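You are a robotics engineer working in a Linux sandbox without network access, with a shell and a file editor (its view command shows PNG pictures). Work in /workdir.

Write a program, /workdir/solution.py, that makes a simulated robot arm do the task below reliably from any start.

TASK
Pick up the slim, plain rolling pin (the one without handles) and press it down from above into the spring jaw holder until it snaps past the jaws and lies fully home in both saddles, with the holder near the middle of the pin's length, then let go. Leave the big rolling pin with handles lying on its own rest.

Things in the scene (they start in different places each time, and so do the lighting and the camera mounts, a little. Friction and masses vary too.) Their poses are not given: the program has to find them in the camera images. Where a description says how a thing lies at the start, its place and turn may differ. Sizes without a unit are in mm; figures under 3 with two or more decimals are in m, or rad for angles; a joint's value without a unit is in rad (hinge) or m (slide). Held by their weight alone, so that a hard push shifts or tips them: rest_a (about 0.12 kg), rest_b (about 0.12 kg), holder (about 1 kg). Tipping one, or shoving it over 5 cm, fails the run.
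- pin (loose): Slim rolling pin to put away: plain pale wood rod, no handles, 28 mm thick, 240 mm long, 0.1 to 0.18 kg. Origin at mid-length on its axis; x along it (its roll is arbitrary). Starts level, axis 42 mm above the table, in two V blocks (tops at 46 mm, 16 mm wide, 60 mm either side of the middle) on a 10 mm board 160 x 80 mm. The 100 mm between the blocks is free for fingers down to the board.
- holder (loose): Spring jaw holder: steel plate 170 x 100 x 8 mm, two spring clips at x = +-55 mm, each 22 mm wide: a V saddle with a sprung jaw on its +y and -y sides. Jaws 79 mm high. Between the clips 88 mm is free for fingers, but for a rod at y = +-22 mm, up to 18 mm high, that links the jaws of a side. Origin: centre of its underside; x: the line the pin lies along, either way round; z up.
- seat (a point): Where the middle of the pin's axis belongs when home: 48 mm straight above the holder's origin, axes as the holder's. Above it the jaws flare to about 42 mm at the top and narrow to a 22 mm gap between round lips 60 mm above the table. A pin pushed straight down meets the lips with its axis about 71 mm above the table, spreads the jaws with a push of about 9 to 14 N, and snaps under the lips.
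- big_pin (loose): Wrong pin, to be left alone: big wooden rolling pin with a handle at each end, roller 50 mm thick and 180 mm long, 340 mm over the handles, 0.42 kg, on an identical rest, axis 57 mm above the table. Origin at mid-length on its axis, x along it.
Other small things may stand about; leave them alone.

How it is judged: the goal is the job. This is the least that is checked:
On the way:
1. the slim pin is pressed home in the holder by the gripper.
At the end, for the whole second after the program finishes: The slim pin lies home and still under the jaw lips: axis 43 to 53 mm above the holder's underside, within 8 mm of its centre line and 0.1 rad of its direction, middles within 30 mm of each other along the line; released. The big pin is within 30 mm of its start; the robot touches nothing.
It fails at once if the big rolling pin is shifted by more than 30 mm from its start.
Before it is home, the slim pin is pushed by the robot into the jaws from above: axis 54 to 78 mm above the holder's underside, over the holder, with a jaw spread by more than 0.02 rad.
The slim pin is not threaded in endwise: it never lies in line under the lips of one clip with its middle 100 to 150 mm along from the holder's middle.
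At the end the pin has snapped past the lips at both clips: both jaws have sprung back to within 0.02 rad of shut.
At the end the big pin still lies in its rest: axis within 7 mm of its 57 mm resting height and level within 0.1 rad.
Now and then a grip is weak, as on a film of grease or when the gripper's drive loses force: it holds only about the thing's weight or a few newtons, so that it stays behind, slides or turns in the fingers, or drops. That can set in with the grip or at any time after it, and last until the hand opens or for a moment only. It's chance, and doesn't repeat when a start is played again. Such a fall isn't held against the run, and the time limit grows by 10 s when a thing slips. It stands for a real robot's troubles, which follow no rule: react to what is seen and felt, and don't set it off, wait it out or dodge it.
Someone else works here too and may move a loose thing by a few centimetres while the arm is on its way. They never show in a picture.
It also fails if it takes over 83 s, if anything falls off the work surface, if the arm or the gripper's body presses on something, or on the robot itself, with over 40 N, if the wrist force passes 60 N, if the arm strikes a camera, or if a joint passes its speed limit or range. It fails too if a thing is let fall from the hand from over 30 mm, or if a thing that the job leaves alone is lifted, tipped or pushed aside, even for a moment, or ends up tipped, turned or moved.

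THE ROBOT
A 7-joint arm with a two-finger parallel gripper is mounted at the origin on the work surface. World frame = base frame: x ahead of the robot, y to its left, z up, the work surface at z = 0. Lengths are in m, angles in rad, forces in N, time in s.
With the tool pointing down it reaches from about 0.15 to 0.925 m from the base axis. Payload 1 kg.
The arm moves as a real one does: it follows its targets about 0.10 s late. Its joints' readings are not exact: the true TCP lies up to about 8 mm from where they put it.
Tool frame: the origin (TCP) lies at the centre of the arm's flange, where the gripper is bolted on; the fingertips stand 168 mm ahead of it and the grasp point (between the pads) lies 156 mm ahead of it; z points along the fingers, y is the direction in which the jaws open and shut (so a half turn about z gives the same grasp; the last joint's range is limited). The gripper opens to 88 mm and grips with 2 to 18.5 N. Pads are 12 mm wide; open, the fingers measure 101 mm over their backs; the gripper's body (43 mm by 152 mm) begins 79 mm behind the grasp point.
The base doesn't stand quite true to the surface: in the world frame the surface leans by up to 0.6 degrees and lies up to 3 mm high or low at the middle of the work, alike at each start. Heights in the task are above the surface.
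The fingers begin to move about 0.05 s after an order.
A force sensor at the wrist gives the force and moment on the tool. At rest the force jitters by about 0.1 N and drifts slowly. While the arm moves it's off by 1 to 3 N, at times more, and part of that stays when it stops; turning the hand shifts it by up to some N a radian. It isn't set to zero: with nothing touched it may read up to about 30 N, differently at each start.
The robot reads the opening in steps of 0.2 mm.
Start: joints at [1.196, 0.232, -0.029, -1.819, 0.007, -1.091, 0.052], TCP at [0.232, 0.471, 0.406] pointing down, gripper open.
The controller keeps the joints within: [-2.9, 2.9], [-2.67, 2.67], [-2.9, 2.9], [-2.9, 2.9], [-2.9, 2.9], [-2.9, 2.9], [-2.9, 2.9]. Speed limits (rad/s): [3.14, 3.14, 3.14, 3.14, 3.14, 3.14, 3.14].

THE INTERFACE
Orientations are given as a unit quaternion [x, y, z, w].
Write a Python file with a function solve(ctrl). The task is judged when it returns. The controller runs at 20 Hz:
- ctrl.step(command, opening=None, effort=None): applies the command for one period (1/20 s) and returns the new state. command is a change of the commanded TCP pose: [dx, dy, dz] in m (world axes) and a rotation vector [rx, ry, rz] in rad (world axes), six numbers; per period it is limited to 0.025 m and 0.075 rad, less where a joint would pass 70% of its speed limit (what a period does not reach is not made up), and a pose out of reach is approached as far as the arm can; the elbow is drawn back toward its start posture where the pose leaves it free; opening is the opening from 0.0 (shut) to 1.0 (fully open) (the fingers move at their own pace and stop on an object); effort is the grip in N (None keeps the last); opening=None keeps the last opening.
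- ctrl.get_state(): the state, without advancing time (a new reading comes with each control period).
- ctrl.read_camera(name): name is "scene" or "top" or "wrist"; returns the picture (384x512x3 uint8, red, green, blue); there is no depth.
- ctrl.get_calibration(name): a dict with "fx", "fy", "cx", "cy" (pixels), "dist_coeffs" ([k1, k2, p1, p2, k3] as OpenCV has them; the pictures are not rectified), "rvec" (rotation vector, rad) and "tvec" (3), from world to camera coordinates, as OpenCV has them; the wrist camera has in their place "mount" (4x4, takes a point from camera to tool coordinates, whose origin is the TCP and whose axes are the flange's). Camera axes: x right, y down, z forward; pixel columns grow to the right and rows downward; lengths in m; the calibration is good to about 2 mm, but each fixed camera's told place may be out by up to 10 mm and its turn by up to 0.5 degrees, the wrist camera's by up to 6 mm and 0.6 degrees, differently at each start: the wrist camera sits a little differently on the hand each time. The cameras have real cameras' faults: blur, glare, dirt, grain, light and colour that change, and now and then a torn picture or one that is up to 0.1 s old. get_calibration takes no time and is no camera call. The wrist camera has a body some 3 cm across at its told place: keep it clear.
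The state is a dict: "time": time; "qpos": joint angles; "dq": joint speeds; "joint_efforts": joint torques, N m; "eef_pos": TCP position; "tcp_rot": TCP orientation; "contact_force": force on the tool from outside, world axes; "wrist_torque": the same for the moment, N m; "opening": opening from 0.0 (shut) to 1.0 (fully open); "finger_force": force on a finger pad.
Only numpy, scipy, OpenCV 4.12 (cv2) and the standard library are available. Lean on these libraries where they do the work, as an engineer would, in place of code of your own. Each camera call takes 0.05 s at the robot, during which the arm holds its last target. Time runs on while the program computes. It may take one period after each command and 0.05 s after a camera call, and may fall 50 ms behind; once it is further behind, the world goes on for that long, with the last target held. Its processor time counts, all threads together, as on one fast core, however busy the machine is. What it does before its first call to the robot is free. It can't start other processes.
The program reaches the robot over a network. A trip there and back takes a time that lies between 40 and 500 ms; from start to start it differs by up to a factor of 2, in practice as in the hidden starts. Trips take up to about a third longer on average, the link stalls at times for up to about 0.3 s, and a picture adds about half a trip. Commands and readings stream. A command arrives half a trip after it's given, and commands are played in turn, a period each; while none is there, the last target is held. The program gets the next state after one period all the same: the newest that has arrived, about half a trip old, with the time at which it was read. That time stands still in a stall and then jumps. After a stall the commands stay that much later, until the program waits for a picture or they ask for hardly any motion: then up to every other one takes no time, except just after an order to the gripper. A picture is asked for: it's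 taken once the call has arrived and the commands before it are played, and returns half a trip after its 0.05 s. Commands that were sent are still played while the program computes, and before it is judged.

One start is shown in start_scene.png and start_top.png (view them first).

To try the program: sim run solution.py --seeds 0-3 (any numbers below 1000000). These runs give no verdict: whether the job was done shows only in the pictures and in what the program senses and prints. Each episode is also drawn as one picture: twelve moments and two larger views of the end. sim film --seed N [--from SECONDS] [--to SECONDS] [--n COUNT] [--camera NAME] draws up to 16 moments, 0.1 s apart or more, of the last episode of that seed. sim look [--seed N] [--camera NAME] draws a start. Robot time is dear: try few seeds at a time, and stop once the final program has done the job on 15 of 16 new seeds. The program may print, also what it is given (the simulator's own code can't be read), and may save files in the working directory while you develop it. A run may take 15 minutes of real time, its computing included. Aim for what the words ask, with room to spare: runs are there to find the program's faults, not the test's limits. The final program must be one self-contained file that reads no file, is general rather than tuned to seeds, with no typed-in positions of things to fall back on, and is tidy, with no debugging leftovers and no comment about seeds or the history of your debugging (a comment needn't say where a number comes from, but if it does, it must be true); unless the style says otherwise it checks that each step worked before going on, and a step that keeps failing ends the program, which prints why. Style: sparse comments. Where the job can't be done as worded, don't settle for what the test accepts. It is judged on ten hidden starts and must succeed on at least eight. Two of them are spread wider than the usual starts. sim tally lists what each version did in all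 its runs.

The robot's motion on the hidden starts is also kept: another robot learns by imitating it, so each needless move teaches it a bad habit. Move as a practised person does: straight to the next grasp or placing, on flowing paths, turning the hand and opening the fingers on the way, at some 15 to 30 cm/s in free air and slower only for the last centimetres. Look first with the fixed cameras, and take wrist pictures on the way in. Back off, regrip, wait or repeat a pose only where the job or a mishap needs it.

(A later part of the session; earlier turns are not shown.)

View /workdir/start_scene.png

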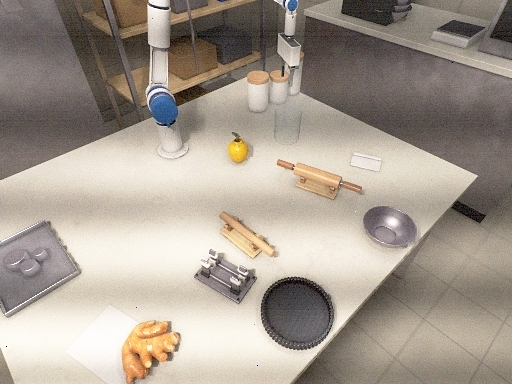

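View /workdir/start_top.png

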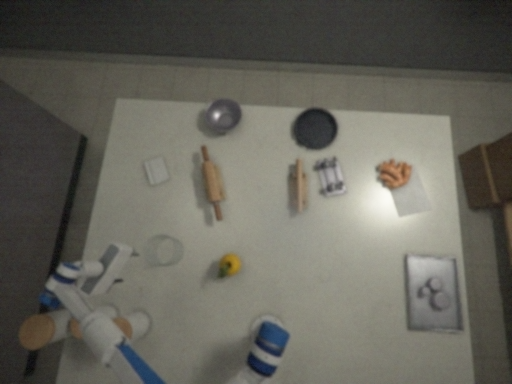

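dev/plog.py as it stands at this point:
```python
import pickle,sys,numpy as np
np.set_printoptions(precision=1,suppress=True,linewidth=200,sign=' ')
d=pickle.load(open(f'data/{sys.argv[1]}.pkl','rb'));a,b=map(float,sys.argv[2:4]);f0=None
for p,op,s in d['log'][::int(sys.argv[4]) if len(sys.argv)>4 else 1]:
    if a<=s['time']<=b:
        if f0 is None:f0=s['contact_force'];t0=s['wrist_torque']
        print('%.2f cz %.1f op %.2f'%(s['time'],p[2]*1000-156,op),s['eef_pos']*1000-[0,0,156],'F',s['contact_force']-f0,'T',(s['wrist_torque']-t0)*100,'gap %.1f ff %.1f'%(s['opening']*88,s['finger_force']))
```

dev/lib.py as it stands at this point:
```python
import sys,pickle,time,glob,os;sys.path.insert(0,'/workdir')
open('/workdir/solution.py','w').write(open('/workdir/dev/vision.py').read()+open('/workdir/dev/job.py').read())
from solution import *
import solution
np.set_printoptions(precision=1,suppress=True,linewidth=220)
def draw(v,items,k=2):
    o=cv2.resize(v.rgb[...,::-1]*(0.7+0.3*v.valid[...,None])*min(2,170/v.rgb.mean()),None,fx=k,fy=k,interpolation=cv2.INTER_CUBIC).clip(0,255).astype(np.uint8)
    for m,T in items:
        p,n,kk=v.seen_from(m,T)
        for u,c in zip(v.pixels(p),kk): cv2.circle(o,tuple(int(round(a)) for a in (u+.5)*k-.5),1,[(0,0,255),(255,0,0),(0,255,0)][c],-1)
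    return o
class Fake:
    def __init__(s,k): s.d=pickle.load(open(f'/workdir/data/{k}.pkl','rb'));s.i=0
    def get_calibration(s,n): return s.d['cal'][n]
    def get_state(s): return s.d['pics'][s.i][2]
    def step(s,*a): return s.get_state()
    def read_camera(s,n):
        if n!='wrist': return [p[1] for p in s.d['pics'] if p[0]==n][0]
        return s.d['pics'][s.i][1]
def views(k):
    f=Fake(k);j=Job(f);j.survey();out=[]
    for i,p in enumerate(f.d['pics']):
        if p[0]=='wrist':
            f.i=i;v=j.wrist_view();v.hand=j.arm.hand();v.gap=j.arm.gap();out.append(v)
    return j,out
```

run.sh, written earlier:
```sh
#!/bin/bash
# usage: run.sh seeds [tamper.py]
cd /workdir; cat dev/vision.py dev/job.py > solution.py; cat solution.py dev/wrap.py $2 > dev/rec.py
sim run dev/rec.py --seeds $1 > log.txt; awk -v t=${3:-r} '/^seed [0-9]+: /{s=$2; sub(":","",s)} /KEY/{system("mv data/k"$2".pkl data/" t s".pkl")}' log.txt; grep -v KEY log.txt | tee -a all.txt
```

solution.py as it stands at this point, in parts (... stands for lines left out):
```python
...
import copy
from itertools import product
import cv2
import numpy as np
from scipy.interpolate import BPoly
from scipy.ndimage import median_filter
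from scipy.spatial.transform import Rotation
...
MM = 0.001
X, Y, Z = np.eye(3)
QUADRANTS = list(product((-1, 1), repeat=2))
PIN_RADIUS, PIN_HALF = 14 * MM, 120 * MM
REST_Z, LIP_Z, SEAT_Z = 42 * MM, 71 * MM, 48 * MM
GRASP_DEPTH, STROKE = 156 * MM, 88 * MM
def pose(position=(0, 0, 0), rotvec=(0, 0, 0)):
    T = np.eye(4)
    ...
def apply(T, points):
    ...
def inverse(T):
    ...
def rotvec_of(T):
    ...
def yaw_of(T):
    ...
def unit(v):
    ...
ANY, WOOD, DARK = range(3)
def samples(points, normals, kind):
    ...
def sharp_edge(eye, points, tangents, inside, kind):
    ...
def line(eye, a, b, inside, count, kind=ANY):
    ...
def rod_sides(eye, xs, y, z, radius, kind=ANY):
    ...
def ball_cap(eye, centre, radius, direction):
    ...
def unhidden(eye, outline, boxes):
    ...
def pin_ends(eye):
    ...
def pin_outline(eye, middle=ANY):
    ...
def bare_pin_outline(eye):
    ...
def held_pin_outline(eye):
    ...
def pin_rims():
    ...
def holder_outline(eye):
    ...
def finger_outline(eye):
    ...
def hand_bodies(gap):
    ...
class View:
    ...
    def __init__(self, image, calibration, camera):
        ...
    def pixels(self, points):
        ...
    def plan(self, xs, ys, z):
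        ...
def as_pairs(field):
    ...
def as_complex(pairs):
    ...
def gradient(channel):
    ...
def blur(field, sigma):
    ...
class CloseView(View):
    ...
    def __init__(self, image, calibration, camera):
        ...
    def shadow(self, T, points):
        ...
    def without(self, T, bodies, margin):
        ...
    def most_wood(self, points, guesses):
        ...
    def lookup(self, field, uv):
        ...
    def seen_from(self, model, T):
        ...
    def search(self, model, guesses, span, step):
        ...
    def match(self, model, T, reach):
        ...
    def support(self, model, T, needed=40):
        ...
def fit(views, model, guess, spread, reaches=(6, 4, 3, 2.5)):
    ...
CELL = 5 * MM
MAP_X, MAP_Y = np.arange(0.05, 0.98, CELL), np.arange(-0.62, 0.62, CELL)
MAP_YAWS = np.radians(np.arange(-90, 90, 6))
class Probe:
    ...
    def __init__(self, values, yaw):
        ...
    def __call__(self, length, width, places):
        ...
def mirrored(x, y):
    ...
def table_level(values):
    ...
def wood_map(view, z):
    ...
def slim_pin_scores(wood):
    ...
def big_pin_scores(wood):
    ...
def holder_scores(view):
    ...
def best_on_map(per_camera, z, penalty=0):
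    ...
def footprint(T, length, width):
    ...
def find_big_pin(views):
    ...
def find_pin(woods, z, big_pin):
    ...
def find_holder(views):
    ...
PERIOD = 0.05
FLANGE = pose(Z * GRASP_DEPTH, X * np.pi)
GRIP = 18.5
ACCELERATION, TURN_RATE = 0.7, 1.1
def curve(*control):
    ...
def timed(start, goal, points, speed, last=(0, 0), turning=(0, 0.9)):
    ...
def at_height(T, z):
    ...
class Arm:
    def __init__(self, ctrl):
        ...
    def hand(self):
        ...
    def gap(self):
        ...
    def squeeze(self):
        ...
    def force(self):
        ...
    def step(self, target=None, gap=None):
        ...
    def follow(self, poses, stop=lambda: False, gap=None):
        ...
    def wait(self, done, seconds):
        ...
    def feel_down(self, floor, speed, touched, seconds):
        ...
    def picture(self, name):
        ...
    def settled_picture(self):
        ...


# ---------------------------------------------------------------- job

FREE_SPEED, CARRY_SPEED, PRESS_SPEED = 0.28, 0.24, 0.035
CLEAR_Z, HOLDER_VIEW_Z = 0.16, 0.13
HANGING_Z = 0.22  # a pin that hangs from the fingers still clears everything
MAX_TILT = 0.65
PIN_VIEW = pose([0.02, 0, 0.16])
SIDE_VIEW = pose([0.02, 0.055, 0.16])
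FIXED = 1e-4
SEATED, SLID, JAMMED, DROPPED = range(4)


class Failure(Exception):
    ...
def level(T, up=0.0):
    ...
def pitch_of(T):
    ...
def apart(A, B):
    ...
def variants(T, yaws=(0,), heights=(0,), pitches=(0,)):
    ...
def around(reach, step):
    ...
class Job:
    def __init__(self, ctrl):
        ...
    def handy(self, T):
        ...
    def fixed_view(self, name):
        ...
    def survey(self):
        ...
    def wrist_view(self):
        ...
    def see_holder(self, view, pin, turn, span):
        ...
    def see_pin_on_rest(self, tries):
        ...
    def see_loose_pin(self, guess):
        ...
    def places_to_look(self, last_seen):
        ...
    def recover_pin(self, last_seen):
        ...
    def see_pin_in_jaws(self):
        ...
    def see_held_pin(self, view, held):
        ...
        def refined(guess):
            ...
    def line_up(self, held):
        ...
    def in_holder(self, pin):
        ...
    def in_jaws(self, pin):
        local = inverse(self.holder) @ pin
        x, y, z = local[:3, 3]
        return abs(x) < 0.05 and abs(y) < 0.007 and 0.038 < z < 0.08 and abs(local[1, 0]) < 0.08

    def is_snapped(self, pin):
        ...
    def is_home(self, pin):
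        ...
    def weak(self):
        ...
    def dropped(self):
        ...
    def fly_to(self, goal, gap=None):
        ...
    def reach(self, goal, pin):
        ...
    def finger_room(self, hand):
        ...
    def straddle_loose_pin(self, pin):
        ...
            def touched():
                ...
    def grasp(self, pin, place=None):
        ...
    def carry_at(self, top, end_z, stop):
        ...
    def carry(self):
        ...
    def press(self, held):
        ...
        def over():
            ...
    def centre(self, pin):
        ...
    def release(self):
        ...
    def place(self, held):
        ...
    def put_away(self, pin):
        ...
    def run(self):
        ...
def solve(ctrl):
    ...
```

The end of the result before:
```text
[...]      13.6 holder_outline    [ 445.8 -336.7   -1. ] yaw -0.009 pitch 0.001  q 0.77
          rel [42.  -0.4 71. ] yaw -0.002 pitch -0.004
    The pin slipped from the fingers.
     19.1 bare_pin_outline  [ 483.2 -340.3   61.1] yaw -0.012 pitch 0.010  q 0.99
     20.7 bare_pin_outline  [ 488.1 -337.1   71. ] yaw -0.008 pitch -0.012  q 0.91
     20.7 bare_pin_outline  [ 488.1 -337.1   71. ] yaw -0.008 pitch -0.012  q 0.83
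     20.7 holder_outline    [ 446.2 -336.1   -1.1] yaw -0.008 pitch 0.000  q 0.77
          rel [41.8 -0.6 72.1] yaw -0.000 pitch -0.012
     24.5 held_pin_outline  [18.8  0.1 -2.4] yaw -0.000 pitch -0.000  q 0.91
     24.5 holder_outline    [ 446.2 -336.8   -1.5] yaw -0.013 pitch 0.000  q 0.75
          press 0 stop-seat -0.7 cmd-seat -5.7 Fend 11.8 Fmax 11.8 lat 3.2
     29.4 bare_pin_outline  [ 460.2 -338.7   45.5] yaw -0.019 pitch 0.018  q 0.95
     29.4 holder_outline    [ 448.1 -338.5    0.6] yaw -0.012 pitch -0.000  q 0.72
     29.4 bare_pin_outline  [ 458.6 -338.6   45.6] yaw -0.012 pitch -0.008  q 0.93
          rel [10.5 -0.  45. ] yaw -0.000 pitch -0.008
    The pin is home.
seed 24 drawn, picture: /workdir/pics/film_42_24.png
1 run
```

```bash
cd /workdir; python3 dev/plog.py u21 12 18.6 3 | cut -c1-120; echo; python3 dev/plog.py e24 14.8 17 3 | cut -c1-120;  sim film --seed 21 --from 12 --to 19 --n 16 --camera wrist
```

```text
12.20 cz 217.6 op 0.00 [ 535.1  364.6  218.1] F [ 0.  0.  0.] T [ 0.  0.  0.] gap 27.5 ff 18.5
12.36 cz 212.9 op 0.00 [ 535.1  364.8  218.1] F [ 0.1 -0.3  0.1] T [-0.4 -1.4 -0. ] gap 27.5 ff 18.5
12.50 cz 199.2 op 0.00 [ 535.   364.9  218. ] F [ 0.  -0.   0.1] T [-0.9  0.3 -0.3] gap 27.5 ff 18.5
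12.66 cz 180.5 op 0.00 [ 536.4  362.5  216.3] F [-0.5  0.   0.3] T [ 0.1  0.1  1.5] gap 27.5 ff 18.5
12.81 cz 157.9 op 0.00 [ 549.6  352.   205.9] F [-0.   0.8 -0.2] T [-5.1 -5.6 -0.9] gap 27.5 ff 18.5
12.94 cz 126.7 op 0.00 [ 569.8  343.5  191.1] F [-0.2 -0.2  1.3] T [ -5.9 -16.3   2.9] gap 27.5 ff 18.5
13.10 cz 95.8 op 0.00 [ 594.8  334.7  170.1] F [-0.6  0.9 -0.1] T [ -8.7 -22.9   3.3] gap 27.5 ff 18.5
13.24 cz 82.3 op 0.00 [ 616.6  327.3  145.5] F [-0.8 -0.1  0.6] T [-13.4 -31.    4.4] gap 27.5 ff 18.5
13.41 cz 76.7 op 0.00 [ 632.8  320.3  106.2] F [-0.   0.6 -0.8] T [-17.5 -40.2   7.3] gap 27.5 ff 18.5
13.56 cz 71.5 op 0.00 [ 632.8  320.7   86.9] F [-0.1 -0.2  0.1] T [-14.2 -37.9   5.4] gap 27.5 ff 18.5
13.70 cz 66.2 op 0.00 [ 632.3  321.3   80.7] F [-0.4 -0.5  0. ] T [-14.2 -38.    5. ] gap 27.5 ff 18.5
13.85 cz 61.0 op 0.00 [ 632.   321.8   75.6] F [-0.2 -0.1  0.1] T [-12.4 -38.3   6. ] gap 27.5 ff 18.5
14.00 cz 55.7 op 0.00 [ 631.7  322.1   69.7] F [-0.1 -0.1  0.1] T [-13.3 -38.1   6. ] gap 27.5 ff 18.5
14.15 cz 50.5 op 0.00 [ 631.6  322.6   64.3] F [ 0.5  0.5  1.4] T [  2.2 -25.9 -10.6] gap 27.5 ff 18.5
14.31 cz 45.2 op 0.00 [ 631.6  323.2   59.3] F [-0.1  0.7  2.8] T [ 10.7  -7.4 -11.7] gap 27.5 ff 18.5
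14.44 cz 40.0 op 0.00 [ 631.6  323.1   54.5] F [ 0.7  0.3  1.8] T [ 4.5 -9.7 -7.1] gap 27.5 ff 18.5
14.60 cz 34.7 op 0.00 [ 631.7  322.6   48.8] F [ 1.   1.2  2.2] T [  7.1 -15.4 -13.2] gap 27.5 ff 18.5
14.75 cz 29.5 op 0.00 [ 631.8  322.1   43.3] F [ 1.1  0.6  1.9] T [  8.8 -18.4 -15.1] gap 27.3 ff 18.5
14.90 cz 24.2 op 0.00 [ 631.8  322.2   38.2] F [ 0.6  2.3  4.5] T [ 25.4  -1.8 -14.1] gap 27.3 ff 18.4
15.05 cz 19.4 op 0.00 [ 631.7  322.7   34.2] F [ 0.5 -0.2  9.5] T [15.8 60.  -0.3] gap 27.3 ff 18.5
15.19 cz 18.5 op 0.00 [ 631.6  322.7   29.6] F [-0.7  0.6  6.8] T [13.6 41.1 -1.1] gap 27.3 ff 18.5
15.35 cz 18.5 op 0.00 [ 631.4  322.2   22. ] F [ 0.7  1.5  0.7] T [ -0.1 -43.4  -0.1] gap 27.3 ff 18.5
15.50 cz 17.3 op 0.00 [ 631.4  322.1   18.7] F [ 0.5  1.5  3.3] T [ 13.  -25.1 -12.7] gap 27.3 ff 18.5
15.66 cz 16.1 op 0.00 [ 631.4  322.1   18.6] F [ 0.5  1.7  3.2] T [ 12.6 -22.5 -10.9] gap 27.3 ff 18.5
15.81 cz 14.9 op 0.00 [ 631.4  322.2   18.3] F [ 0.2  1.5  2.9] T [ 11.2 -18.7  -8.4] gap 27.3 ff 18.5
15.94 cz 13.7 op 0.00 [ 631.5  322.2   16.9] F [ 0.4  1.3  0.9] T [  4.1 -37.6  -7.2] gap 27.3 ff 18.5
16.11 cz 12.5 op 0.00 [ 631.3  322.    15. ] F [ 0.7  1.2 -0.9] T [  1.5 -46.9  -6.5] gap 27.3 ff 18.5
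16.26 cz 11.3 op 0.00 [ 631.3  321.9   14.1] F [ 0.2  1.   0.6] T [ -3.7 -30.5  -3.8] gap 27.3 ff 19.9
16.39 cz 10.1 op 0.00 [ 631.4  322.    13.9] F [-0.1  0.7  2.9] T [-2.7 -9.3 -1.9] gap 27.3 ff 21.3
16.55 cz 8.9 op 0.00 [ 631.4  322.1   13.5] F [-0.7  0.6  7. ] T [-0.1 22.5 -2.4] gap 27.3 ff 23.4
16.71 cz 8.4 op 0.00 [ 631.6  322.2   13.3] F [-1.6  0.6 10.3] T [ 5.1 58.1 -3.3] gap 27.3 ff 25.0
16.83 cz 8.4 op 0.68 [ 631.7  322.3   13.2] F [-2.4  0.8 12.8] T [ 9.3 81.6 -3.7] gap 27.3 ff 26.0
17.01 cz 8.4 op 0.68 [ 631.8  322.4   13. ] F [-3.1  0.8 15.4] T [   8.9  108.     2.7] gap 27.3 ff 26.8
17.14 cz 8.6 op 1.00 [ 631.7  322.5   12.9] F [-3.7  0.9 13.7] T [  6.7  97.9   7.8] gap 38.8 ff 6.6
17.31 cz 16.7 op 1.00 [ 632.2  324.1   12.7] F [  0.3   4.2  12.4] T [ 12.4  59.1 -25.3] gap 58.7 ff 4.1
17.44 cz 40.3 op 1.00 [ 632.   322.2    9.5] F [ 0.1  0.3  1.6] T [ -8.2 -21.    2.9] gap 60.0 ff 0.4
17.61 cz 79.5 op 1.00 [ 631.4  322.2    9.9] F [-0.3  0.5  0.6] T [ -6.3 -24.7   0.5] gap 82.6 ff 0.2
17.75 cz 120.8 op 1.00 [ 630.8  321.    23.3] F [-0.1 -0.2  1. ] T [-11.4 -24.6   5.6] gap 87.8 ff 0.0
17.90 cz 149.6 op 1.00 [ 632.6  322.3   55.9] F [-0.6 -1.2  0.9] T [-10.1 -26.6   5.9] gap 88.0 ff 0.0
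18.06 cz 173.3 op 1.00 [ 626.9  329.7  102.2] F [ 0.8  0.2  2.4] T [ -9.5 -23.8   4.9] gap 88.0 ff 0.0
18.21 cz 192.6 op 1.00 [ 607.3  341.   138.1] F [-0.7  0.5  1.2] T [ -7.7 -14.3   4.2] gap 88.0 ff 0.0
18.36 cz 201.6 op 1.00 [ 586.5  353.5  164.1] F [-0.8  0.2  0.6] T [-5.6 -9.3  2.7] gap 88.0 ff 0.0
18.50 cz 202.4 op 1.00 [ 569.2  368.   184.9] F [ 0.  -0.3  2.7] T [-4.2 -2.8  1.4] gap 88.0 ff 0.0

14.89 cz 70.6 op 0.00 [ 467.1 -337.2  105.6] F [ 0.  0.  0.] T [ 0.  0.  0.] gap 88.0 ff 0.0
15.03 cz 69.9 op 0.00 [ 467.1 -337.3   87.4] F [-0.8  0.   0.4] T [-1.3 -0.9  1. ] gap 88.0 ff 0.0
15.18 cz 69.9 op 0.00 [ 467.8 -337.4   75.9] F [ 0.  -0.5  0.7] T [-0.3 -1.9 -0.2] gap 88.0 ff 0.0
15.32 cz 69.9 op 0.00 [ 467.8 -337.3   70.9] F [-1.1 -0.2  0.8] T [-0.  -0.6  0.6] gap 70.6 ff 0.0
15.47 cz 69.9 op 0.00 [ 467.9 -337.4   70.5] F [-0.8 -0.2  0.6] T [-0.  -1.6 -0. ] gap 41.6 ff 0.0
15.62 cz 70.1 op 0.00 [ 468.  -337.6   70.5] F [-1.  -0.3  1.5] T [-0.  -0.4  1.1] gap 27.3 ff 18.5
15.78 cz 78.2 op 0.00 [ 468.  -337.6   70.3] F [-0.5 -0.6  1.2] T [-9.  -7.   0.6] gap 27.7 ff 5.3
15.94 cz 84.8 op 0.00 [ 467.8 -337.6   70.1] F [-0.8 -0.9  1.2] T [-11.2  -4.3   0.2] gap 27.7 ff 4.2
16.07 cz 88.7 op 0.00 [ 467.3 -337.7   71. ] F [-0.9 -2.3  0.3] T [-31.7  -5.1  -1.4] gap 27.7 ff 4.2
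16.23 cz 107.1 op 0.00 [ 466.8 -337.3   80.9] F [-1.2 -1.3  0.7] T [-16.5  -2.8  -2.9] gap 27.7 ff 4.2
16.38 cz 139.6 op 0.00 [ 467.6 -337.2   85.6] F [-0.9 -1.1 -0. ] T [-20.6  -3.3  -0.5] gap 27.7 ff 4.2
16.53 cz 175.6 op 0.00 [ 467.9 -337.7   95.6] F [-1.2 -0.9  6.7] T [-6.1 -0.3  0.5] gap 17.8 ff 4.8
16.67 cz 193.6 op 0.00 [ 467.5 -336.6  115.6] F [-1.6  0.4  0.7] T [ 1.7 -2.1  0.3] gap 1.1 ff 0.0
16.82 cz 197.5 op 1.00 [ 467.6 -336.8  152. ] F [-0.7 -0.8  0. ] T [-0.1 -2.8 -0.7] gap 0.4 ff 0.0
16.99 cz 212.9 op 1.00 [ 467.7 -336.8  187.1] F [-1.3 -1.5  0.3] T [ 0.5 -3.1 -0.9] gap 0.4 ff 0.0
picture: /workdir/pics/part_2_21.png
```

View /workdir/pics/part_2_21.png

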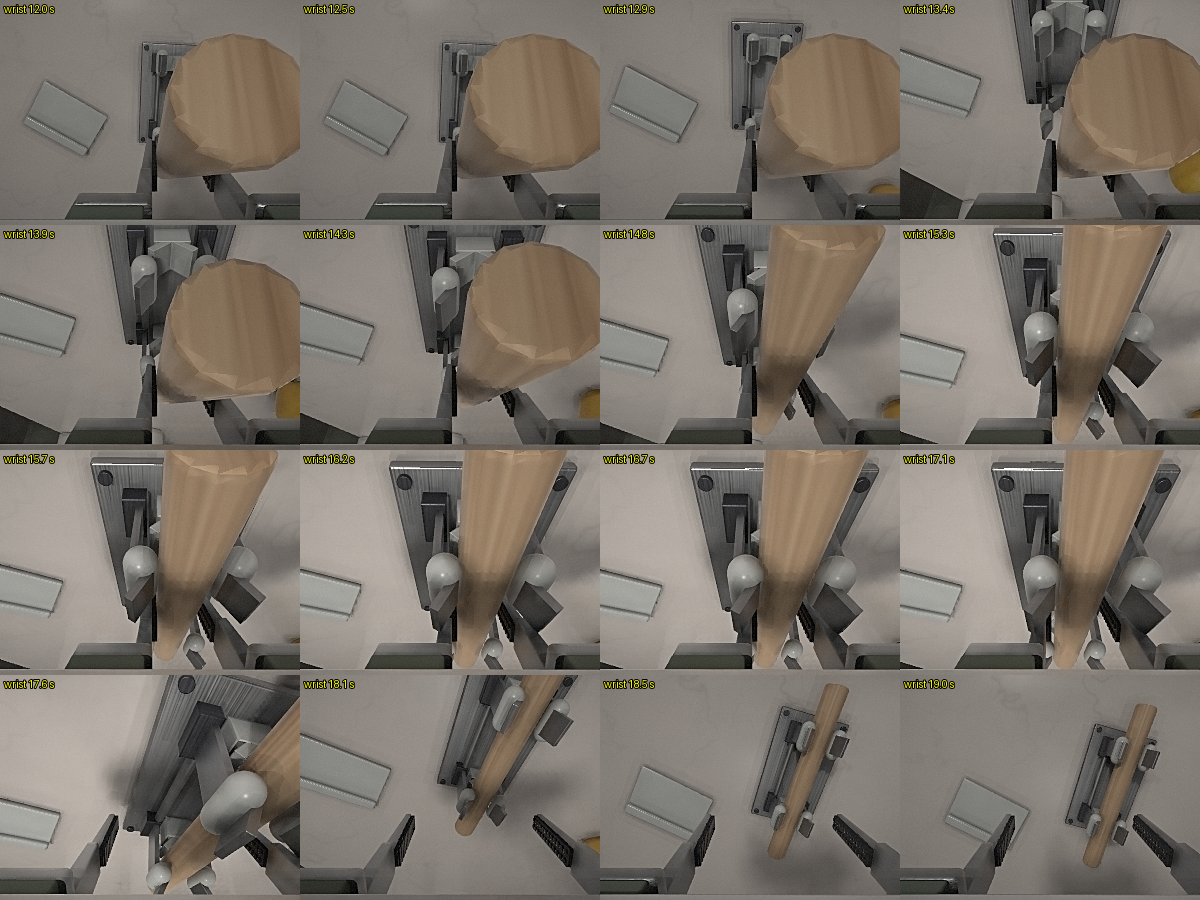

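```bash
cd /workdir; sed -i 's/^MAX_TILT = 0.65/MAX_TILT = 0.4  # of the hand between the clips; a steeper pin pivots level on the lips/; s/abs(y) < 0.007 and 0.038/abs(y) < 0.01 and 0.038/' dev/job.py
cat > dev/t8.py <<'E'
from lib import *
f=Fake('r10');j=Job(f);o=[]
for n,(x0,y0) in (('scene',(200,70)),('top',(120,200))):
    v=j.fixed_view(n);im=cv2.resize((v.rgb[...,::-1]*(150/v.rgb.mean())).clip(0,255).astype(np.uint8),None,fx=5,fy=5,interpolation=cv2.INTER_CUBIC)
    for (x,y) in ((.255,.145),(.285,.42)):
      for z in (0,.05,.1,.15,.2):
        u=(v.pixels(apply(inverse(v.camera),np.array([x,y,z])))+.5)*5;cv2.circle(im,tuple(map(int,u)),4,(0,0,255),-1)
    o.append(im[y0*5:y0*5+600,x0*5:x0*5+750])
cv2.imwrite('m.png',np.hstack(o))
E
python3 dev/t8.py; ./run.sh 21 dev/turn1.py u | grep -v -e map -e ends; cat solution.py
```

View /workdir/m.png

```text
seed 21: ran (21.29 s, 0.82 s of it while the program computed)
  peaks (forces smoothed over 0.04 s; joint_speed as a share of its limit): {'wrist_N': 15.97, 'joint_speed': 0.2}
  printed:
      5.4 finger_outline    [ 2.9  1.5 -4.9] yaw 0.002 pitch 0.000  q 0.91
      5.4 pin_outline       [ 612.7 -296.8   39.7] yaw -0.680 pitch 0.000  q 0.96
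    TAMPER turn
     12.0 held_pin_outline  [-0.7 -2.6  4.5] yaw -0.002 pitch -0.305  q 0.04
     12.0 held_pin_outline  [  1.   -1.2 -10.5] yaw 0.051 pitch -1.099  q 0.45
     12.0 holder_outline    [534.4 347.8  -5.5] yaw -0.259 pitch -0.000  q 0.83
          press 0 stop-seat -4.5 cmd-seat -9.4 Fend 11.4 Fmax 11.4 lat 2.7
     19.8 bare_pin_outline  [526.9 347.2  42.3] yaw -0.271 pitch 0.014  q 0.95
     19.8 holder_outline    [531.9 346.7  -1.2] yaw -0.267 pitch -0.000  q 0.82
     19.8 bare_pin_outline  [527.  347.8  44.5] yaw -0.267 pitch -0.008  q 0.95
          rel [-5.  -0.2 45.7] yaw 0.001 pitch -0.008
    The pin is home.
seed 21 drawn, picture: /workdir/pics/film_43_21.png
1 run
"""Pick up the slim rolling pin and snap it into the spring jaw holder."""
import copy
from itertools import product

import cv2
import numpy as np
from scipy.interpolate import BPoly
from scipy.ndimage import median_filter
from scipy.spatial.transform import Rotation

cv2.setNumThreads(1)

MM = 0.001
X, Y, Z = np.eye(3)
QUADRANTS = list(product((-1, 1), repeat=2))

PIN_RADIUS, PIN_HALF = 14 * MM, 120 * MM
REST_Z, LIP_Z, SEAT_Z = 42 * MM, 71 * MM, 48 * MM
GRASP_DEPTH, STROKE = 156 * MM, 88 * MM


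# ---------------------------------------------------------------- poses

def pose(position=(0, 0, 0), rotvec=(0, 0, 0)):
    T = np.eye(4)
    T[:3, :3] = Rotation.from_rotvec(np.array(rotvec, float)).as_matrix()
    T[:3, 3] = position
    return T


def apply(T, points):
    return points @ T[:3, :3].T + T[:3, 3]


def inverse(T):
    return np.linalg.inv(T)


def rotvec_of(T):
    return Rotation.from_matrix(T[:3, :3]).as_rotvec()


def yaw_of(T):
    return np.arctan2(T[1, 0], T[0, 0])


def unit(v):
    return v / np.linalg.norm(v, axis=-1, keepdims=True)


# ---------------------------------------------------------------- outlines
# An outline has one row per sample: point, outward normal of its plane of sight, kind of edge.

ANY, WOOD, DARK = range(3)


def samples(points, normals, kind):
    return np.c_[points, normals, np.full(len(points), kind)]


def sharp_edge(eye, points, tangents, inside, kind):
    normals = unit(np.cross(tangents, points - eye))
    outward = np.sign(np.sum(normals * (points - inside), axis=1, keepdims=True))
    return samples(points, normals * outward, kind)


def line(eye, a, b, inside, count, kind=ANY):
    points = np.linspace(a, b, 2 * count + 1)[1::2]
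    return sharp_edge(eye, points, np.subtract(b, a), inside, kind)


def rod_sides(eye, xs, y, z, radius, kind=ANY):
    toward = (eye - [0, y, z]) * [0, 1, 1]
    ratio = min(radius / np.linalg.norm(toward), 0.99)
    axis = np.array([[x, y, z] for x in xs])
    rows = []
    for side in (-1, 1):
        normal = ratio * unit(toward) + side * np.sqrt(1 - ratio ** 2) * np.cross(X, unit(toward))
        rows.append(samples(axis + radius * normal, np.tile(normal, (len(xs), 1)), kind))
    return np.vstack(rows)


def ball_cap(eye, centre, radius, direction):
    toward = unit(eye - centre)
    ratio = radius / np.linalg.norm(eye - centre)
    across = unit(np.cross(toward, direction))
    angle = np.linspace(-1.1, 1.1, 5)[:, None]
    normals = np.cos(angle) * np.cross(across, toward) + np.sin(angle) * across
    normals = ratio * toward + np.sqrt(1 - ratio ** 2) * normals
    return samples(centre + radius * normals, normals, ANY)


def unhidden(eye, outline, boxes):
    """Drop the samples whose line of sight passes through one of the boxes."""
    points = outline[:, None, None, :3]
    t = (np.array(boxes) - points) / (eye - points + 1e-12)
    enter, leave = t.min(axis=2).max(axis=2), t.max(axis=2).min(axis=2)
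    return outline[~((enter < leave) & (leave > 0)).any(axis=1)]


def pin_ends(eye):
    toward = unit(eye * [0, 1, 1])
    angle = np.linspace(-1.0, 1.0, 13)[:, None]
    rows = []
    for end in (-1, 1):
        radial = np.cos(angle) * toward + np.sin(angle) * np.cross(X, toward)
        if eye[0] * end > 120:
            radial = -radial
        rows.append(sharp_edge(eye, 120 * end * X + 14 * radial, np.cross(X, radial), 0, WOOD))
    return np.vstack(rows)


def pin_outline(eye, middle=ANY):
    """Over the wooden rest the middle of the pin does not stand out by its colour."""
    overhang = np.outer([-1, 1], np.linspace(88, 117, 8)).ravel()
    return np.vstack([rod_sides(eye, np.linspace(-84, 84, 22), 0, 0, 14, middle),
                      rod_sides(eye, overhang, 0, 0, 14, WOOD), pin_ends(eye)])


def bare_pin_outline(eye):
    return pin_outline(eye, WOOD)


def held_pin_outline(eye):
    return rod_sides(eye, np.linspace(-40, 100, 36), 0, 0, 14, WOOD)


def pin_rims():
    return np.array([[x, 14 * np.cos(a), 14 * np.sin(a)] for x in (-120, 120) for a in np.arange(16) * np.pi / 8])


def holder_outline(eye):
    """Plate, rods, corner screws, hinge blocks and lips."""
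    low, lips, stems, lip_boxes, flares = [], [], [], [], []
    angle = np.linspace(0, 2 * np.pi, 14, endpoint=False)[:, None]
    ring = np.cos(angle) * X + np.sin(angle) * Y
    for s in (-1, 1):
        low.append(line(eye, [-82, 50 * s, 7], [82, 50 * s, 7], 0, 18))
        low.append(line(eye, [85 * s, -47, 7], [85 * s, 47, 7], 0, 8))
        low.append(rod_sides(eye, np.linspace(-36, 36, 6), 22 * s, 15, 2.7))
    for sx, sy in QUADRANTS:
        mirror = np.array([sx, sy, 1])
        screw, block = mirror * [78, 42.7, 9], mirror * [55, 25, 11]
        low.append(sharp_edge(eye, screw + 4 * ring, np.cross(Z, ring), screw, DARK))
        z = 16 if eye[1] * sy < 33 else 8
        low.append(line(eye, mirror * [40, 33, z], mirror * [70, 33, z], block, 6, DARK))
        lips.append(rod_sides(eye, sx * np.linspace(46, 64, 4), 19 * sy, 60, 8))
        lips += [ball_cap(eye, mirror * [55 + 11 * e, 19, 60], 8, sx * e * X) for e in (-1, 1)]
        stems += [mirror * [[43, 0, 9], [67, 26, 46]], mirror * [[43, 17, 46], [67, 26, 56]]]
        lip_boxes.append(mirror * [[36, 11, 54], [74, 27, 66]])
        flares.append(mirror * [[43, 16, 69], [67, 25, 80]])
    return np.vstack([unhidden(eye, np.vstack(low), stems + lip_boxes + flares),
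                      unhidden(eye, np.vstack(lips), flares)])


def finger_outline(eye):
    """The fully open fingers and their pads, in the flange frame."""
    rows = []
    for s in (-1, 1):
        mirror = np.array([1, s, 1])
        for a, b, count in (([-4.8, 44, 120], [-4.8, 44, 167], 14), ([-4.8, 44, 167], [4.8, 44, 167], 6),
                            ([4.8, 44, 167], [4.8, 47, 167], 3), ([4.8, 47, 120], [4.8, 47, 167], 8),
                            ([4.8, 47, 120], [-4.8, 47, 120], 5), ([-4.8, 44, 120], [-4.8, 47, 120], 4),
                            ([5.8, 50.8, 130], [5.8, 50.8, 167], 8), ([5.8, 47, 167], [5.8, 50.8, 167], 3)):
            rows.append(line(eye, mirror * a, mirror * b, mirror * [0, 45.5, 145], count, DARK))
    return np.vstack(rows)


def hand_bodies(gap):
    """Corners of the boxes round the fingers and their slides, in the flange frame."""
    boxes = ((-6, 6), (0, 7), (118, 168)), ((-8, 8), (2, 13), (88, 122)), ((-12, 12), (0, 60), (60, 92))
    return [(np.array(list(product(*box))) + Y * gap / 2) * [1, side, 1] for box in boxes for side in (-1, 1)]


# ---------------------------------------------------------------- pictures

class View:
    """An undistorted picture and the pose of the camera that took it."""

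    def __init__(self, image, calibration, camera):
        c = calibration
        self.K = np.array([[c["fx"], 0, c["cx"]], [0, c["fy"], c["cy"]], [0, 0, 1]])
        if np.any(c["dist_coeffs"]):
            image = cv2.undistort(image, self.K, np.asarray(c["dist_coeffs"]))
        self.rgb = image.astype(np.float32)
        self.camera = camera
        self.valid = np.zeros(image.shape[:2], np.uint8)
        self.valid[3:-3, 3:-3] = 1

    def pixels(self, points):
        """Project points given in the camera frame."""
        return points[..., :2] / np.maximum(points[..., 2:], 1e-3) * self.K.diagonal()[:2] + self.K[:2, 2]

    def plan(self, xs, ys, z):
        """The picture as a map of the plane at height z, x along the rows."""
        grid = np.stack(np.broadcast_arrays(xs[:, None], ys, z), axis=-1)
        uv = self.pixels(apply(inverse(self.camera), grid)).astype(np.float32)
        return cv2.remap(cv2.GaussianBlur(self.rgb, (0, 0), 0.6), uv, None, cv2.INTER_LINEAR,
                         borderMode=cv2.BORDER_REPLICATE)


def as_pairs(field):
    return field.view(np.float32).reshape(*field.shape, 2)


def as_complex(pairs):
    return pairs.view(np.complex64)[..., 0]


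def gradient(channel):
    return as_complex(cv2.merge([cv2.Sobel(channel, cv2.CV_32F, *order, scale=1 / 8) for order in ((1, 0), (0, 1))]))


def blur(field, sigma):
    return as_complex(cv2.GaussianBlur(as_pairs(field), (0, 0), sigma))


class CloseView(View):
    """A wrist picture, to which outlines (in mm) are fitted."""

    def __init__(self, image, calibration, camera):
        super().__init__(image, calibration, camera)
        r, g, b = cv2.split(cv2.GaussianBlur(self.rgb, (0, 0), 0.9))
        grey = (r + g + b) / 3
        gain = 1 / (cv2.blur(grey, (21, 21)) + 10)
        self.light, self.wood, self.red = (gradient(channel) * gain for channel in (grey, r - b, r - g))
        light, wood = abs(self.light) ** 2, abs(self.wood) ** 2
        self.fields = np.stack([blur(field, 1.5) for field in (
            (self.light ** 2 + self.wood ** 2) * (1 / (light + wood + 0.012 ** 2)),
            self.wood * -(wood + 0.035 ** 2) ** -0.5,
            self.light * (light + 0.03 ** 2) ** -0.5)])

    def shadow(self, T, points):
        """The image polygon covered by the convex body with these corners (mm) at pose T."""
        uv = self.pixels(apply(inverse(self.camera) @ T, points * MM))
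        return cv2.convexHull(uv.clip(-5000, 5000).astype(np.int32))

    def without(self, T, bodies, margin):
        """This view with the convex bodies at pose T masked out."""
        view = copy.copy(self)
        view.valid = self.valid.copy()
        for points in bodies:
            hull = self.shadow(T, points)
            cv2.fillConvexPoly(view.valid, hull, 0)
            cv2.polylines(view.valid, [hull], True, 0, 2 * margin)
        return view

    def most_wood(self, points, guesses):
        """The guess whose silhouette takes in the most wood and least else, or None if that is not wood."""
        r, _, b = cv2.split(self.rgb[::4, ::4] + 10)
        wood = np.tanh((np.log(r / b) - 0.28) / 0.08) * self.valid[::4, ::4]
        masks = [cv2.fillConvexPoly(np.zeros(wood.shape, np.uint8), self.shadow(T, points) // 4, 1) > 0 for T in guesses]
        best = np.argmax([wood[mask].sum() for mask in masks])
        return guesses[best] if wood[masks[best]].mean() > 0.3 else None

    def lookup(self, field, uv):
        return cv2.remap(field, uv.astype(np.float32), None, cv2.INTER_LINEAR)

    def seen_from(self, model, T):
        """Outline of a thing at pose T: points and normals in the camera frame, kinds."""
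        to_camera = inverse(self.camera) @ T
        outline = model(inverse(to_camera)[:3, 3] / MM)
        return apply(to_camera, outline[:, :3] * MM), outline[:, 3:6] @ to_camera[:3, :3].T, outline[:, 6].astype(int)

    def search(self, model, guesses, span, step):
        """Slide each guess over a level grid; the pose whose outline lies best on the edges."""
        fields = self.fields * self.valid
        height, width = self.valid.shape
        offsets = np.arange(-span, span + step / 2, step)
        shifts = np.stack(np.meshgrid(offsets, offsets, 0), axis=-1).reshape(-1, 3)
        in_camera = (shifts @ self.camera[:3, :3]).astype(np.float32)
        fx, fy, cx, cy = np.float32([*self.K.diagonal()[:2], *self.K[:2, 2]])
        best, best_score = guesses[0], -np.inf
        for guess in guesses:
            points, normals, kinds = self.seen_from(model, guess)
            x, y, z = points.T.astype(np.float32)[:, None] + in_camera.T[:, :, None]
            u = (x / z * fx + (cx + 0.5)).astype(np.int32).clip(0, width - 1)
            v = (y / z * fy + (cy + 0.5)).astype(np.int32).clip(0, height - 1)
            wanted = np.exp(-1j * np.arctan2(normals[:, 1], normals[:, 0]) * np.where(kinds == ANY, 2, 1))
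            scores = (fields.take((kinds * height + v) * width + u) @ wanted.astype(np.complex64)).real
            if scores.max() > best_score:
                best, best_score = pose(shifts[scores.argmax()]) @ guess, scores.max()
        return best

    def match(self, model, T, reach):
        """For each visible sample: distance in pixels to the nearby edge, its weight, its Jacobian."""
        points, normals, kinds = self.seen_from(model, T)
        uv, across = self.pixels(points), unit(normals[:, :2])
        steps = np.arange(-reach, reach + 0.25, 0.5)
        ray = uv[:, None] + steps[:, None] * across[:, None]
        turn = (across[:, 0] - 1j * across[:, 1])[:, None]
        light, wood, red = (as_complex(self.lookup(as_pairs(g), ray)) * turn for g in (self.light, self.wood, self.red))
        along, normal = (np.sqrt(part(light) ** 2 + part(wood) ** 2 + 4 * part(red) ** 2) for part in (np.imag, np.real))
        strength = np.choose(kinds[:, None], [normal - 0.5 * along, normal * np.tanh(-wood.real / 0.01), light.real])
        peak = (strength[:, 1:-1] >= strength[:, :-2]) & (strength[:, 1:-1] > strength[:, 2:])
        rating = peak * strength[:, 1:-1] * np.exp(-0.5 * (steps[1:-1] / (0.7 * reach)) ** 2)
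        best = rating.argmax(axis=1)
        a, b, c = np.take_along_axis(strength, best[:, None] + np.arange(3), axis=1).T
        distance = steps[best + 1] + 0.25 * (c - a) / np.maximum(2 * b - a - c, 1e-9)
        weight = (rating.max(axis=1) > 0) * b ** 2 / (b ** 2 + 0.012 ** 2)
        to_thing = inverse(T) @ self.camera
        normals_local = normals @ to_thing[:3, :3].T
        jacobian = np.c_[normals_local, np.cross(apply(to_thing, points), normals_local)]
        jacobian *= (self.K[0, 0] / points[:, 2] / np.linalg.norm(normals[:, :2], axis=1))[:, None]
        visible = self.lookup(self.valid, uv[:, None])[:, 0] > 0
        return distance[visible].clip(-reach, reach), weight[visible], jacobian[visible]

    def support(self, model, T, needed=40):
        """Share of the visible outline that lies on an edge."""
        distance, weight, _ = self.match(model, T, 2.5)
        return weight[abs(distance) < 1.5].sum() / max(len(weight), needed)


def fit(views, model, guess, spread, reaches=(6, 4, 3, 2.5)):
    """Refine a pose; spread is the doubt in the guess along and about the thing's own axes."""
    change = np.zeros(6)
< truncated lines 334-674 >
....rest) < 0.07 else bare_pin_outline
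            pin = first.search(model, variants(level(pin), around(0.4, 0.05)), 0.072, 4 * MM)
            heights = np.arange(10, 100, 15) * MM - pin[2, 3]
            pin = first.search(model, variants(pin, around(0.08, 0.04), heights, around(0.45, 0.15)), 0.024, 3 * MM)
            pin = fit([first], model, pin, [0.02, 0.02, 0.02, FIXED, 0.2, 0.1], (8, 6, 4, 3, 2.5))
            if first.support(model, pin) < 0.45:
                return None
            self.fly_to(level(pin) @ PIN_VIEW)
            second = self.wrist_view()
            pin = fit([first, second], model, pin, [0.02, 0.02, 0.02, FIXED, 0.2, 0.1], (12, 8, 6, 4, 3, 2.5))
            if min(view.support(model, pin) for view in (first, second)) > 0.5:
                if second.support(pin_ends, pin, 26) > 0.4:
                    if apart(pin, self.holder) < 0.12:
                        self.see_holder(second, pin, 0.3, 0.06)
                    return pin
        return None

    def places_to_look(self, last_seen):
        """Rough poses of a lost pin: wood where there was none at the start, then any bar of wood."""
        for name in ("scene", "top"):
            wood = wood_map(self.fixed_view(name), REST_Z)
            for values in (wood * (1 - self.first_wood[name]), wood):
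                guess, score = find_pin([values], REST_Z, self.big_pin)
                if score > 0.4:
                    yield guess
        yield last_seen

    def recover_pin(self, last_seen):
        if apart(last_seen, self.rest) < 0.02:
            pin = self.see_pin_on_rest(1)
            if pin is not None:
                return pin
        for _ in range(2):
            tried = []
            for guess in self.places_to_look(last_seen):
                if all(apart(guess, other) > 0.05 for other in tried):
                    tried.append(guess)
                    pin = self.see_loose_pin(guess)
                    if pin is not None:
                        return pin
        raise Failure("the slim pin cannot be found")

    def see_pin_in_jaws(self):
        """Draw back to one side, where parallax tells how high the pin lies in the jaws; its pose or None."""
        seat = self.holder @ pose(Z * SEAT_Z)
        self.fly_to(seat @ SIDE_VIEW, STROKE)
        for _ in range(2):
            view = self.wrist_view()
            guesses = variants(seat, heights=(0, LIP_Z - SEAT_Z)) + variants(seat, (0,), (0.012,), (-0.2, 0.2))
            guess = view.search(bare_pin_outline, guesses, 0.045, 3 * MM)
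            pin = fit([view], bare_pin_outline, guess, [0.02, 0.01, 0.01, FIXED, 0.1, 0.05])
            if view.support(bare_pin_outline, pin) > 0.5 and self.see_holder(view, pin, 0.05, 0.036):
                local = inverse(self.holder) @ pin
                guess = self.holder @ pose(local[:3, 3] * [1, 0, 1], Y * pitch_of(pin))
                pin = fit([view], bare_pin_outline, guess, [0.02, 0.0004, 0.02, FIXED, 0.2, 0.004], (8, 6, 4, 3))
                if view.support(bare_pin_outline, pin) > 0.5 and view.support(pin_ends, pin, 26) > 0.4:
                    return pin
        return None

    def see_held_pin(self, view, held):
        """The pin's pose in the hand, allowing for its having slid or turned since the grasp, or None."""
        hand = self.arm.hand()
        grip, along = hand @ pose(Z * held[2, 3]), pose(X * held[0, 3])

        def refined(guess):
            pin = fit([view], held_pin_outline, guess, [FIXED, 0.003, 0.01, FIXED, 0.1, 0.02], (10, 6, 4, 3))
            if abs(pitch_of(inverse(hand) @ pin)) < 0.08:
                guess = pose(pin[:3, 3], rotvec_of(hand))
                pin = fit([view], held_pin_outline, guess, [FIXED, 0.003, 0.01, FIXED, FIXED, 0.02], (4, 3))
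            if view.support(held_pin_outline, pin) > 0.6:
                return inverse(hand) @ pin @ pose(X * (inverse(pin) @ grip)[0, 3]) @ along
            return None

        guesses = [T @ along for T in variants(grip, heights=around(0.012, 0.004), pitches=around(0.3, 0.15))]
        seen = refined(view.search(held_pin_outline, guesses, 2 * MM, MM))
        if seen is None:
            guesses = [T @ along for T in variants(grip, heights=(-0.01, -0.005, 0), pitches=around(1.2, 0.03))]
            rough = view.most_wood(pin_rims(), guesses)
            if rough is not None:
                seen = refined(rough)
                if seen is None and abs(pitch_of(rough)) > 0.5:
                    seen = inverse(hand) @ rough
        return seen

    def line_up(self, held):
        """See the held pin and the holder in one picture; the pin's pose in the hand, or None if it is gone."""
        for attempt in range(5):
            if attempt > 1:
                self.fly_to(level(self.holder, HANGING_Z) @ pose(Y * 0.06 * (-1) ** (attempt + 1)))
            view = self.wrist_view()
            if self.dropped():
                return None
            seen = self.see_held_pin(view, held)
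            if seen is not None and self.see_holder(view, self.arm.hand() @ seen, 0.3, 0.09 if attempt else 0.057):
                return seen
        raise Failure("the wrist camera does not show the held pin and the holder")

    # ---- judging

    def in_holder(self, pin):
        """How far along the holder the pin's middle lies, and the height of its axis at each clip."""
        local = inverse(self.holder) @ pin
        x, _, z = local[:3, 3]
        return x, z + (np.array([-0.055, 0.055]) - x) * local[2, 0] / local[0, 0]

    def in_jaws(self, pin):
        local = inverse(self.holder) @ pin
        x, y, z = local[:3, 3]
        return abs(x) < 0.05 and abs(y) < 0.01 and 0.038 < z < 0.08 and abs(local[1, 0]) < 0.08

    def is_snapped(self, pin):
        return self.in_jaws(pin) and self.in_holder(pin)[1].max() < SEAT_Z + 5 * MM

    def is_home(self, pin):
        return self.is_snapped(pin) and abs(self.in_holder(pin)[0]) < 0.024

    def weak(self):
        return self.arm.squeeze() < 0.6 * GRIP

    def dropped(self):
        return self.arm.gap() < 0.02

    # ---- doing

    def fly_to(self, goal, gap=None):
        start = self.arm.target
        top = max(start[2, 3], goal[2, 3], CLEAR_Z)
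        points = curve(start[:3, 3], at_height(start, top), at_height(goal, top), goal[:3, 3])
        rise = np.clip((0.11 - start[2, 3]) / 0.2, 0, 0.5)
        self.arm.follow(timed(start, goal, points, FREE_SPEED, turning=(rise, 0.95)), gap=gap)

    def reach(self, goal, pin):
        """Poses from here to the goal, coming straight down over the last stretch."""
        start, z = self.arm.target, max(goal[2, 3], pin[2, 3] + 0.035)
        points = np.array([start[:3, 3], goal[:3, 3]])
        if start[2, 3] > z + 0.045:
            points = np.vstack([curve(start[:3, 3], at_height(goal, z + 0.045), at_height(goal, z)), points[1]])
        return timed(start, goal, points, FREE_SPEED, (0.015, 0.07), (0, 0.65))

    def finger_room(self, hand):
        """Distance in mm from the half-open fingers to the nearest tall part of the known things."""
        tips = apply(hand, np.outer([-24, 24], Y) * MM)
        gaps = []
        for thing, (x, half_x, half_y) in ((self.holder, (55, 19, 33)), (self.rest, (60, 8, 36)),
                                           (self.big_pin, (60, 8, 36)), (self.big_pin, (0, 90, 25))):
            local = abs(apply(inverse(thing), tips)) / MM
            gaps.append(np.maximum(abs(local[:, 0] - x) - half_x, local[:, 1] - half_y))
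        return np.min(gaps)

    def straddle_loose_pin(self, pin):
        """Feel the fingers down on either side of a fallen pin, which may lie against something."""
        arm = self.arm
        middle = level(pin, np.clip(0.025 - pin[2, 3], 0, 3 * MM)) @ pose(rotvec=Y * pitch_of(pin))
        places = sorted(around(20, 5), key=lambda x: 0.3 * abs(x) - min(self.finger_room(middle @ pose(X * x * MM)), 18))
        while places:
            goal = middle @ pose(X * places[0] * MM)
            places = [x for x in places if abs(x - places[0]) > 15]
            above, zero = pose(Z * 0.05) @ goal, arm.force()

            def touched():
                return (arm.force() - zero)[2] > 6

            arm.follow(self.reach(above, pin), touched, 0.042)
            if arm.feel_down(goal[2, 3], 0.02, touched, 9):
                arm.step(pose(Z * (arm.hand()[2, 3] - arm.target[2, 3])) @ arm.target)
            if arm.target[2, 3] < goal[2, 3] + 0.011:
                return True
            arm.follow(self.reach(level(arm.target, 0.03), pin))
        return False

    def grasp(self, pin, place=None):
        """Close the fingers on the pin, at a free place if one is known; its pose in the hand, or None."""
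        arm = self.arm
        if place is not None:
            poses = self.reach(level(place), pin)
            arm.follow(poses[:-3])
            arm.follow(poses[-3:], gap=0)
        elif self.straddle_loose_pin(pin):
            arm.step(gap=0)
        else:
            return None
        arm.wait(lambda: self.dropped() or (not self.weak() and arm.gap() < 0.032), 1.5)
        if not 0.022 < arm.gap() < 0.032:
            return None
        return pose((inverse(arm.target) @ pin)[:3, 3] * [1, 0, 1])

    def carry_at(self, top, end_z, stop):
        start, goal = self.arm.target, level(self.holder, end_z)
        lifted = at_height(start, max(start[2, 3] + MM, top - 0.08))
        points = np.vstack([start[:3, 3], curve(lifted, *[at_height(start, top)] * 2, at_height(goal, top), goal[:3, 3])])
        rise = max(top - 0.05 - start[2, 3], 0)
        share = rise / (rise + apart(start, goal) + 0.04)
        return self.arm.follow(timed(start, goal, points, CARRY_SPEED, turning=(share, 1)), stop)

    def carry(self):
        """Take the pin over the holder, higher once the grip feels weak, as it may then swing down."""
        self.holder = self.handy(self.holder)
        if self.carry_at(CLEAR_Z, HOLDER_VIEW_Z, lambda: self.weak() or self.dropped()):
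            return True
        return not self.dropped() and self.carry_at(HANGING_Z, HANGING_Z, self.dropped)

    def press(self, held):
        """Push the pin past the lips and down until the saddles are felt."""
        arm, start = self.arm, self.arm.target
        slope = pitch_of(held) - np.clip(pitch_of(held), -MAX_TILT, MAX_TILT)
        early = 0.06 * abs(np.tan(slope))
        along = held[0, 3] - np.clip(held[0, 3], -0.008, 0.008)  # both clips must get their share of the push
        home = self.holder @ pose([along, 0, SEAT_Z], Y * slope) @ inverse(held)
        seat_z = home[2, 3]
        floor = self.holder[2, 3] + 0.034  # keeps the fingertips above the rods
        home[2, 3] = max(seat_z, floor)
        points = np.array([start[:3, 3], home[:3, 3]])
        if start[2, 3] > seat_z + early + 0.055:
            entry = at_height(home, seat_z + early + 0.045)
            points = np.vstack([curve(start[:3, 3], at_height(home, start[2, 3] - 0.005), entry), points[1]])
        zero, peak, outcome = arm.force(), 0, None

        def over():
            nonlocal peak, outcome
            force, above = arm.force() - zero, arm.hand()[2, 3] - seat_z
            peak = max(peak, force[2]) if above < 0.03 else 0
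            if self.dropped():
                outcome = DROPPED
            elif above > 0.01 and (force[2] > (8 if above > 0.034 + early else 25) or np.hypot(*force[:2]) > 14):
                outcome = JAMMED
            elif above < 0.01 and force[2] > (10 if above < 0.004 else 16):
                outcome = SEATED
            elif above < 0.005 and peak < 5.5 and self.weak():
                outcome = SLID
            return outcome is not None

        if arm.follow(timed(start, home, points, CARRY_SPEED, (0.036 + early, PRESS_SPEED), (0, 0.45)), over):
            arm.feel_down(floor, 0.008, over, 3)
        return outcome

    def centre(self, pin):
        """Slide a snapped pin along the saddles without leaning on them."""
        start = self.arm.target
        goal = pose(-self.holder[:3, 0] * np.clip(self.in_holder(pin)[0], -0.035, 0.035)) @ start
        self.arm.follow(timed(start, goal, np.array([start[:3, 3], goal[:3, 3]]), PRESS_SPEED))

    def release(self):
        self.arm.step(gap=0.06)
        if not self.arm.wait(lambda: self.arm.gap() > 0.03, 3):
            raise Failure("the fingers do not open")

    def place(self, held):
        for _ in range(3):
            seen = self.line_up(held) if self.carry() else None
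            outcome = DROPPED if seen is None else self.press(seen)
            if outcome != JAMMED:
                return outcome
            print("The pin jammed above the seat; lining up again.")
        raise Failure("the pin keeps jamming on the holder")

    def put_away(self, pin):
        """One try from the pin's present pose; returns its pose afterwards."""
        arm = self.arm
        self.holder = self.holder if self.holder[:3, 0] @ pin[:3, 0] > 0 else self.holder @ pose(rotvec=Z * np.pi)
        offset, heights = self.in_holder(pin)
        snapped = self.is_snapped(pin)
        press_here = self.in_jaws(pin) and not snapped and (abs(offset) < 0.015 or heights.min() < LIP_Z - 0.008)
        if self.in_jaws(pin):
            place = pin @ pose(X * ((0 if press_here else np.clip(offset, -0.022, 0.022)) - offset))
        else:
            place = pin if np.linalg.norm((pin - self.rest)[:3, 3]) < 0.005 else None
        held = self.grasp(pin, place)
        if held is None:
            print("The fingers did not get hold of the pin.")
            self.release()
            self.fly_to(level(pin) @ PIN_VIEW)
            return self.recover_pin(pin)
        outcome = self.centre(pin) if snapped else self.press(np.eye(4)) if press_here else self.place(held)
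        if outcome == DROPPED:
            print("The pin slipped from the fingers.")
            last_seen = pose(at_height(arm.hand(), REST_Z), Z * yaw_of(arm.hand()))
            if apart(last_seen, self.rest) >= 0.02:
                self.fly_to(level(arm.target, HANGING_Z - arm.target[2, 3]), STROKE)
            return self.recover_pin(last_seen)
        self.release()
        if outcome == SLID and not press_here:
            print("The fingers slid down past the pin, which lies on the lips.")
            return self.holder @ pose(Z * LIP_Z)
        pin = self.see_pin_in_jaws()
        return self.recover_pin(self.holder @ pose(Z * SEAT_Z)) if pin is None else pin

    def run(self):
        self.survey()
        pin = self.see_pin_on_rest(3)
        if pin is None:
            pin = self.recover_pin(self.rest)
        else:
            self.holder[2, 3] = pin[2, 3] - REST_Z
        for _ in range(6):
            pin = self.put_away(self.handy(pin))
            if self.is_home(pin):
                return
        raise Failure("the pin is not home after six tries")


def solve(ctrl):
    try:
        Job(ctrl).run()
        print("The pin is home.")
    except Failure as why:
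        print("Stopped:", why)
```

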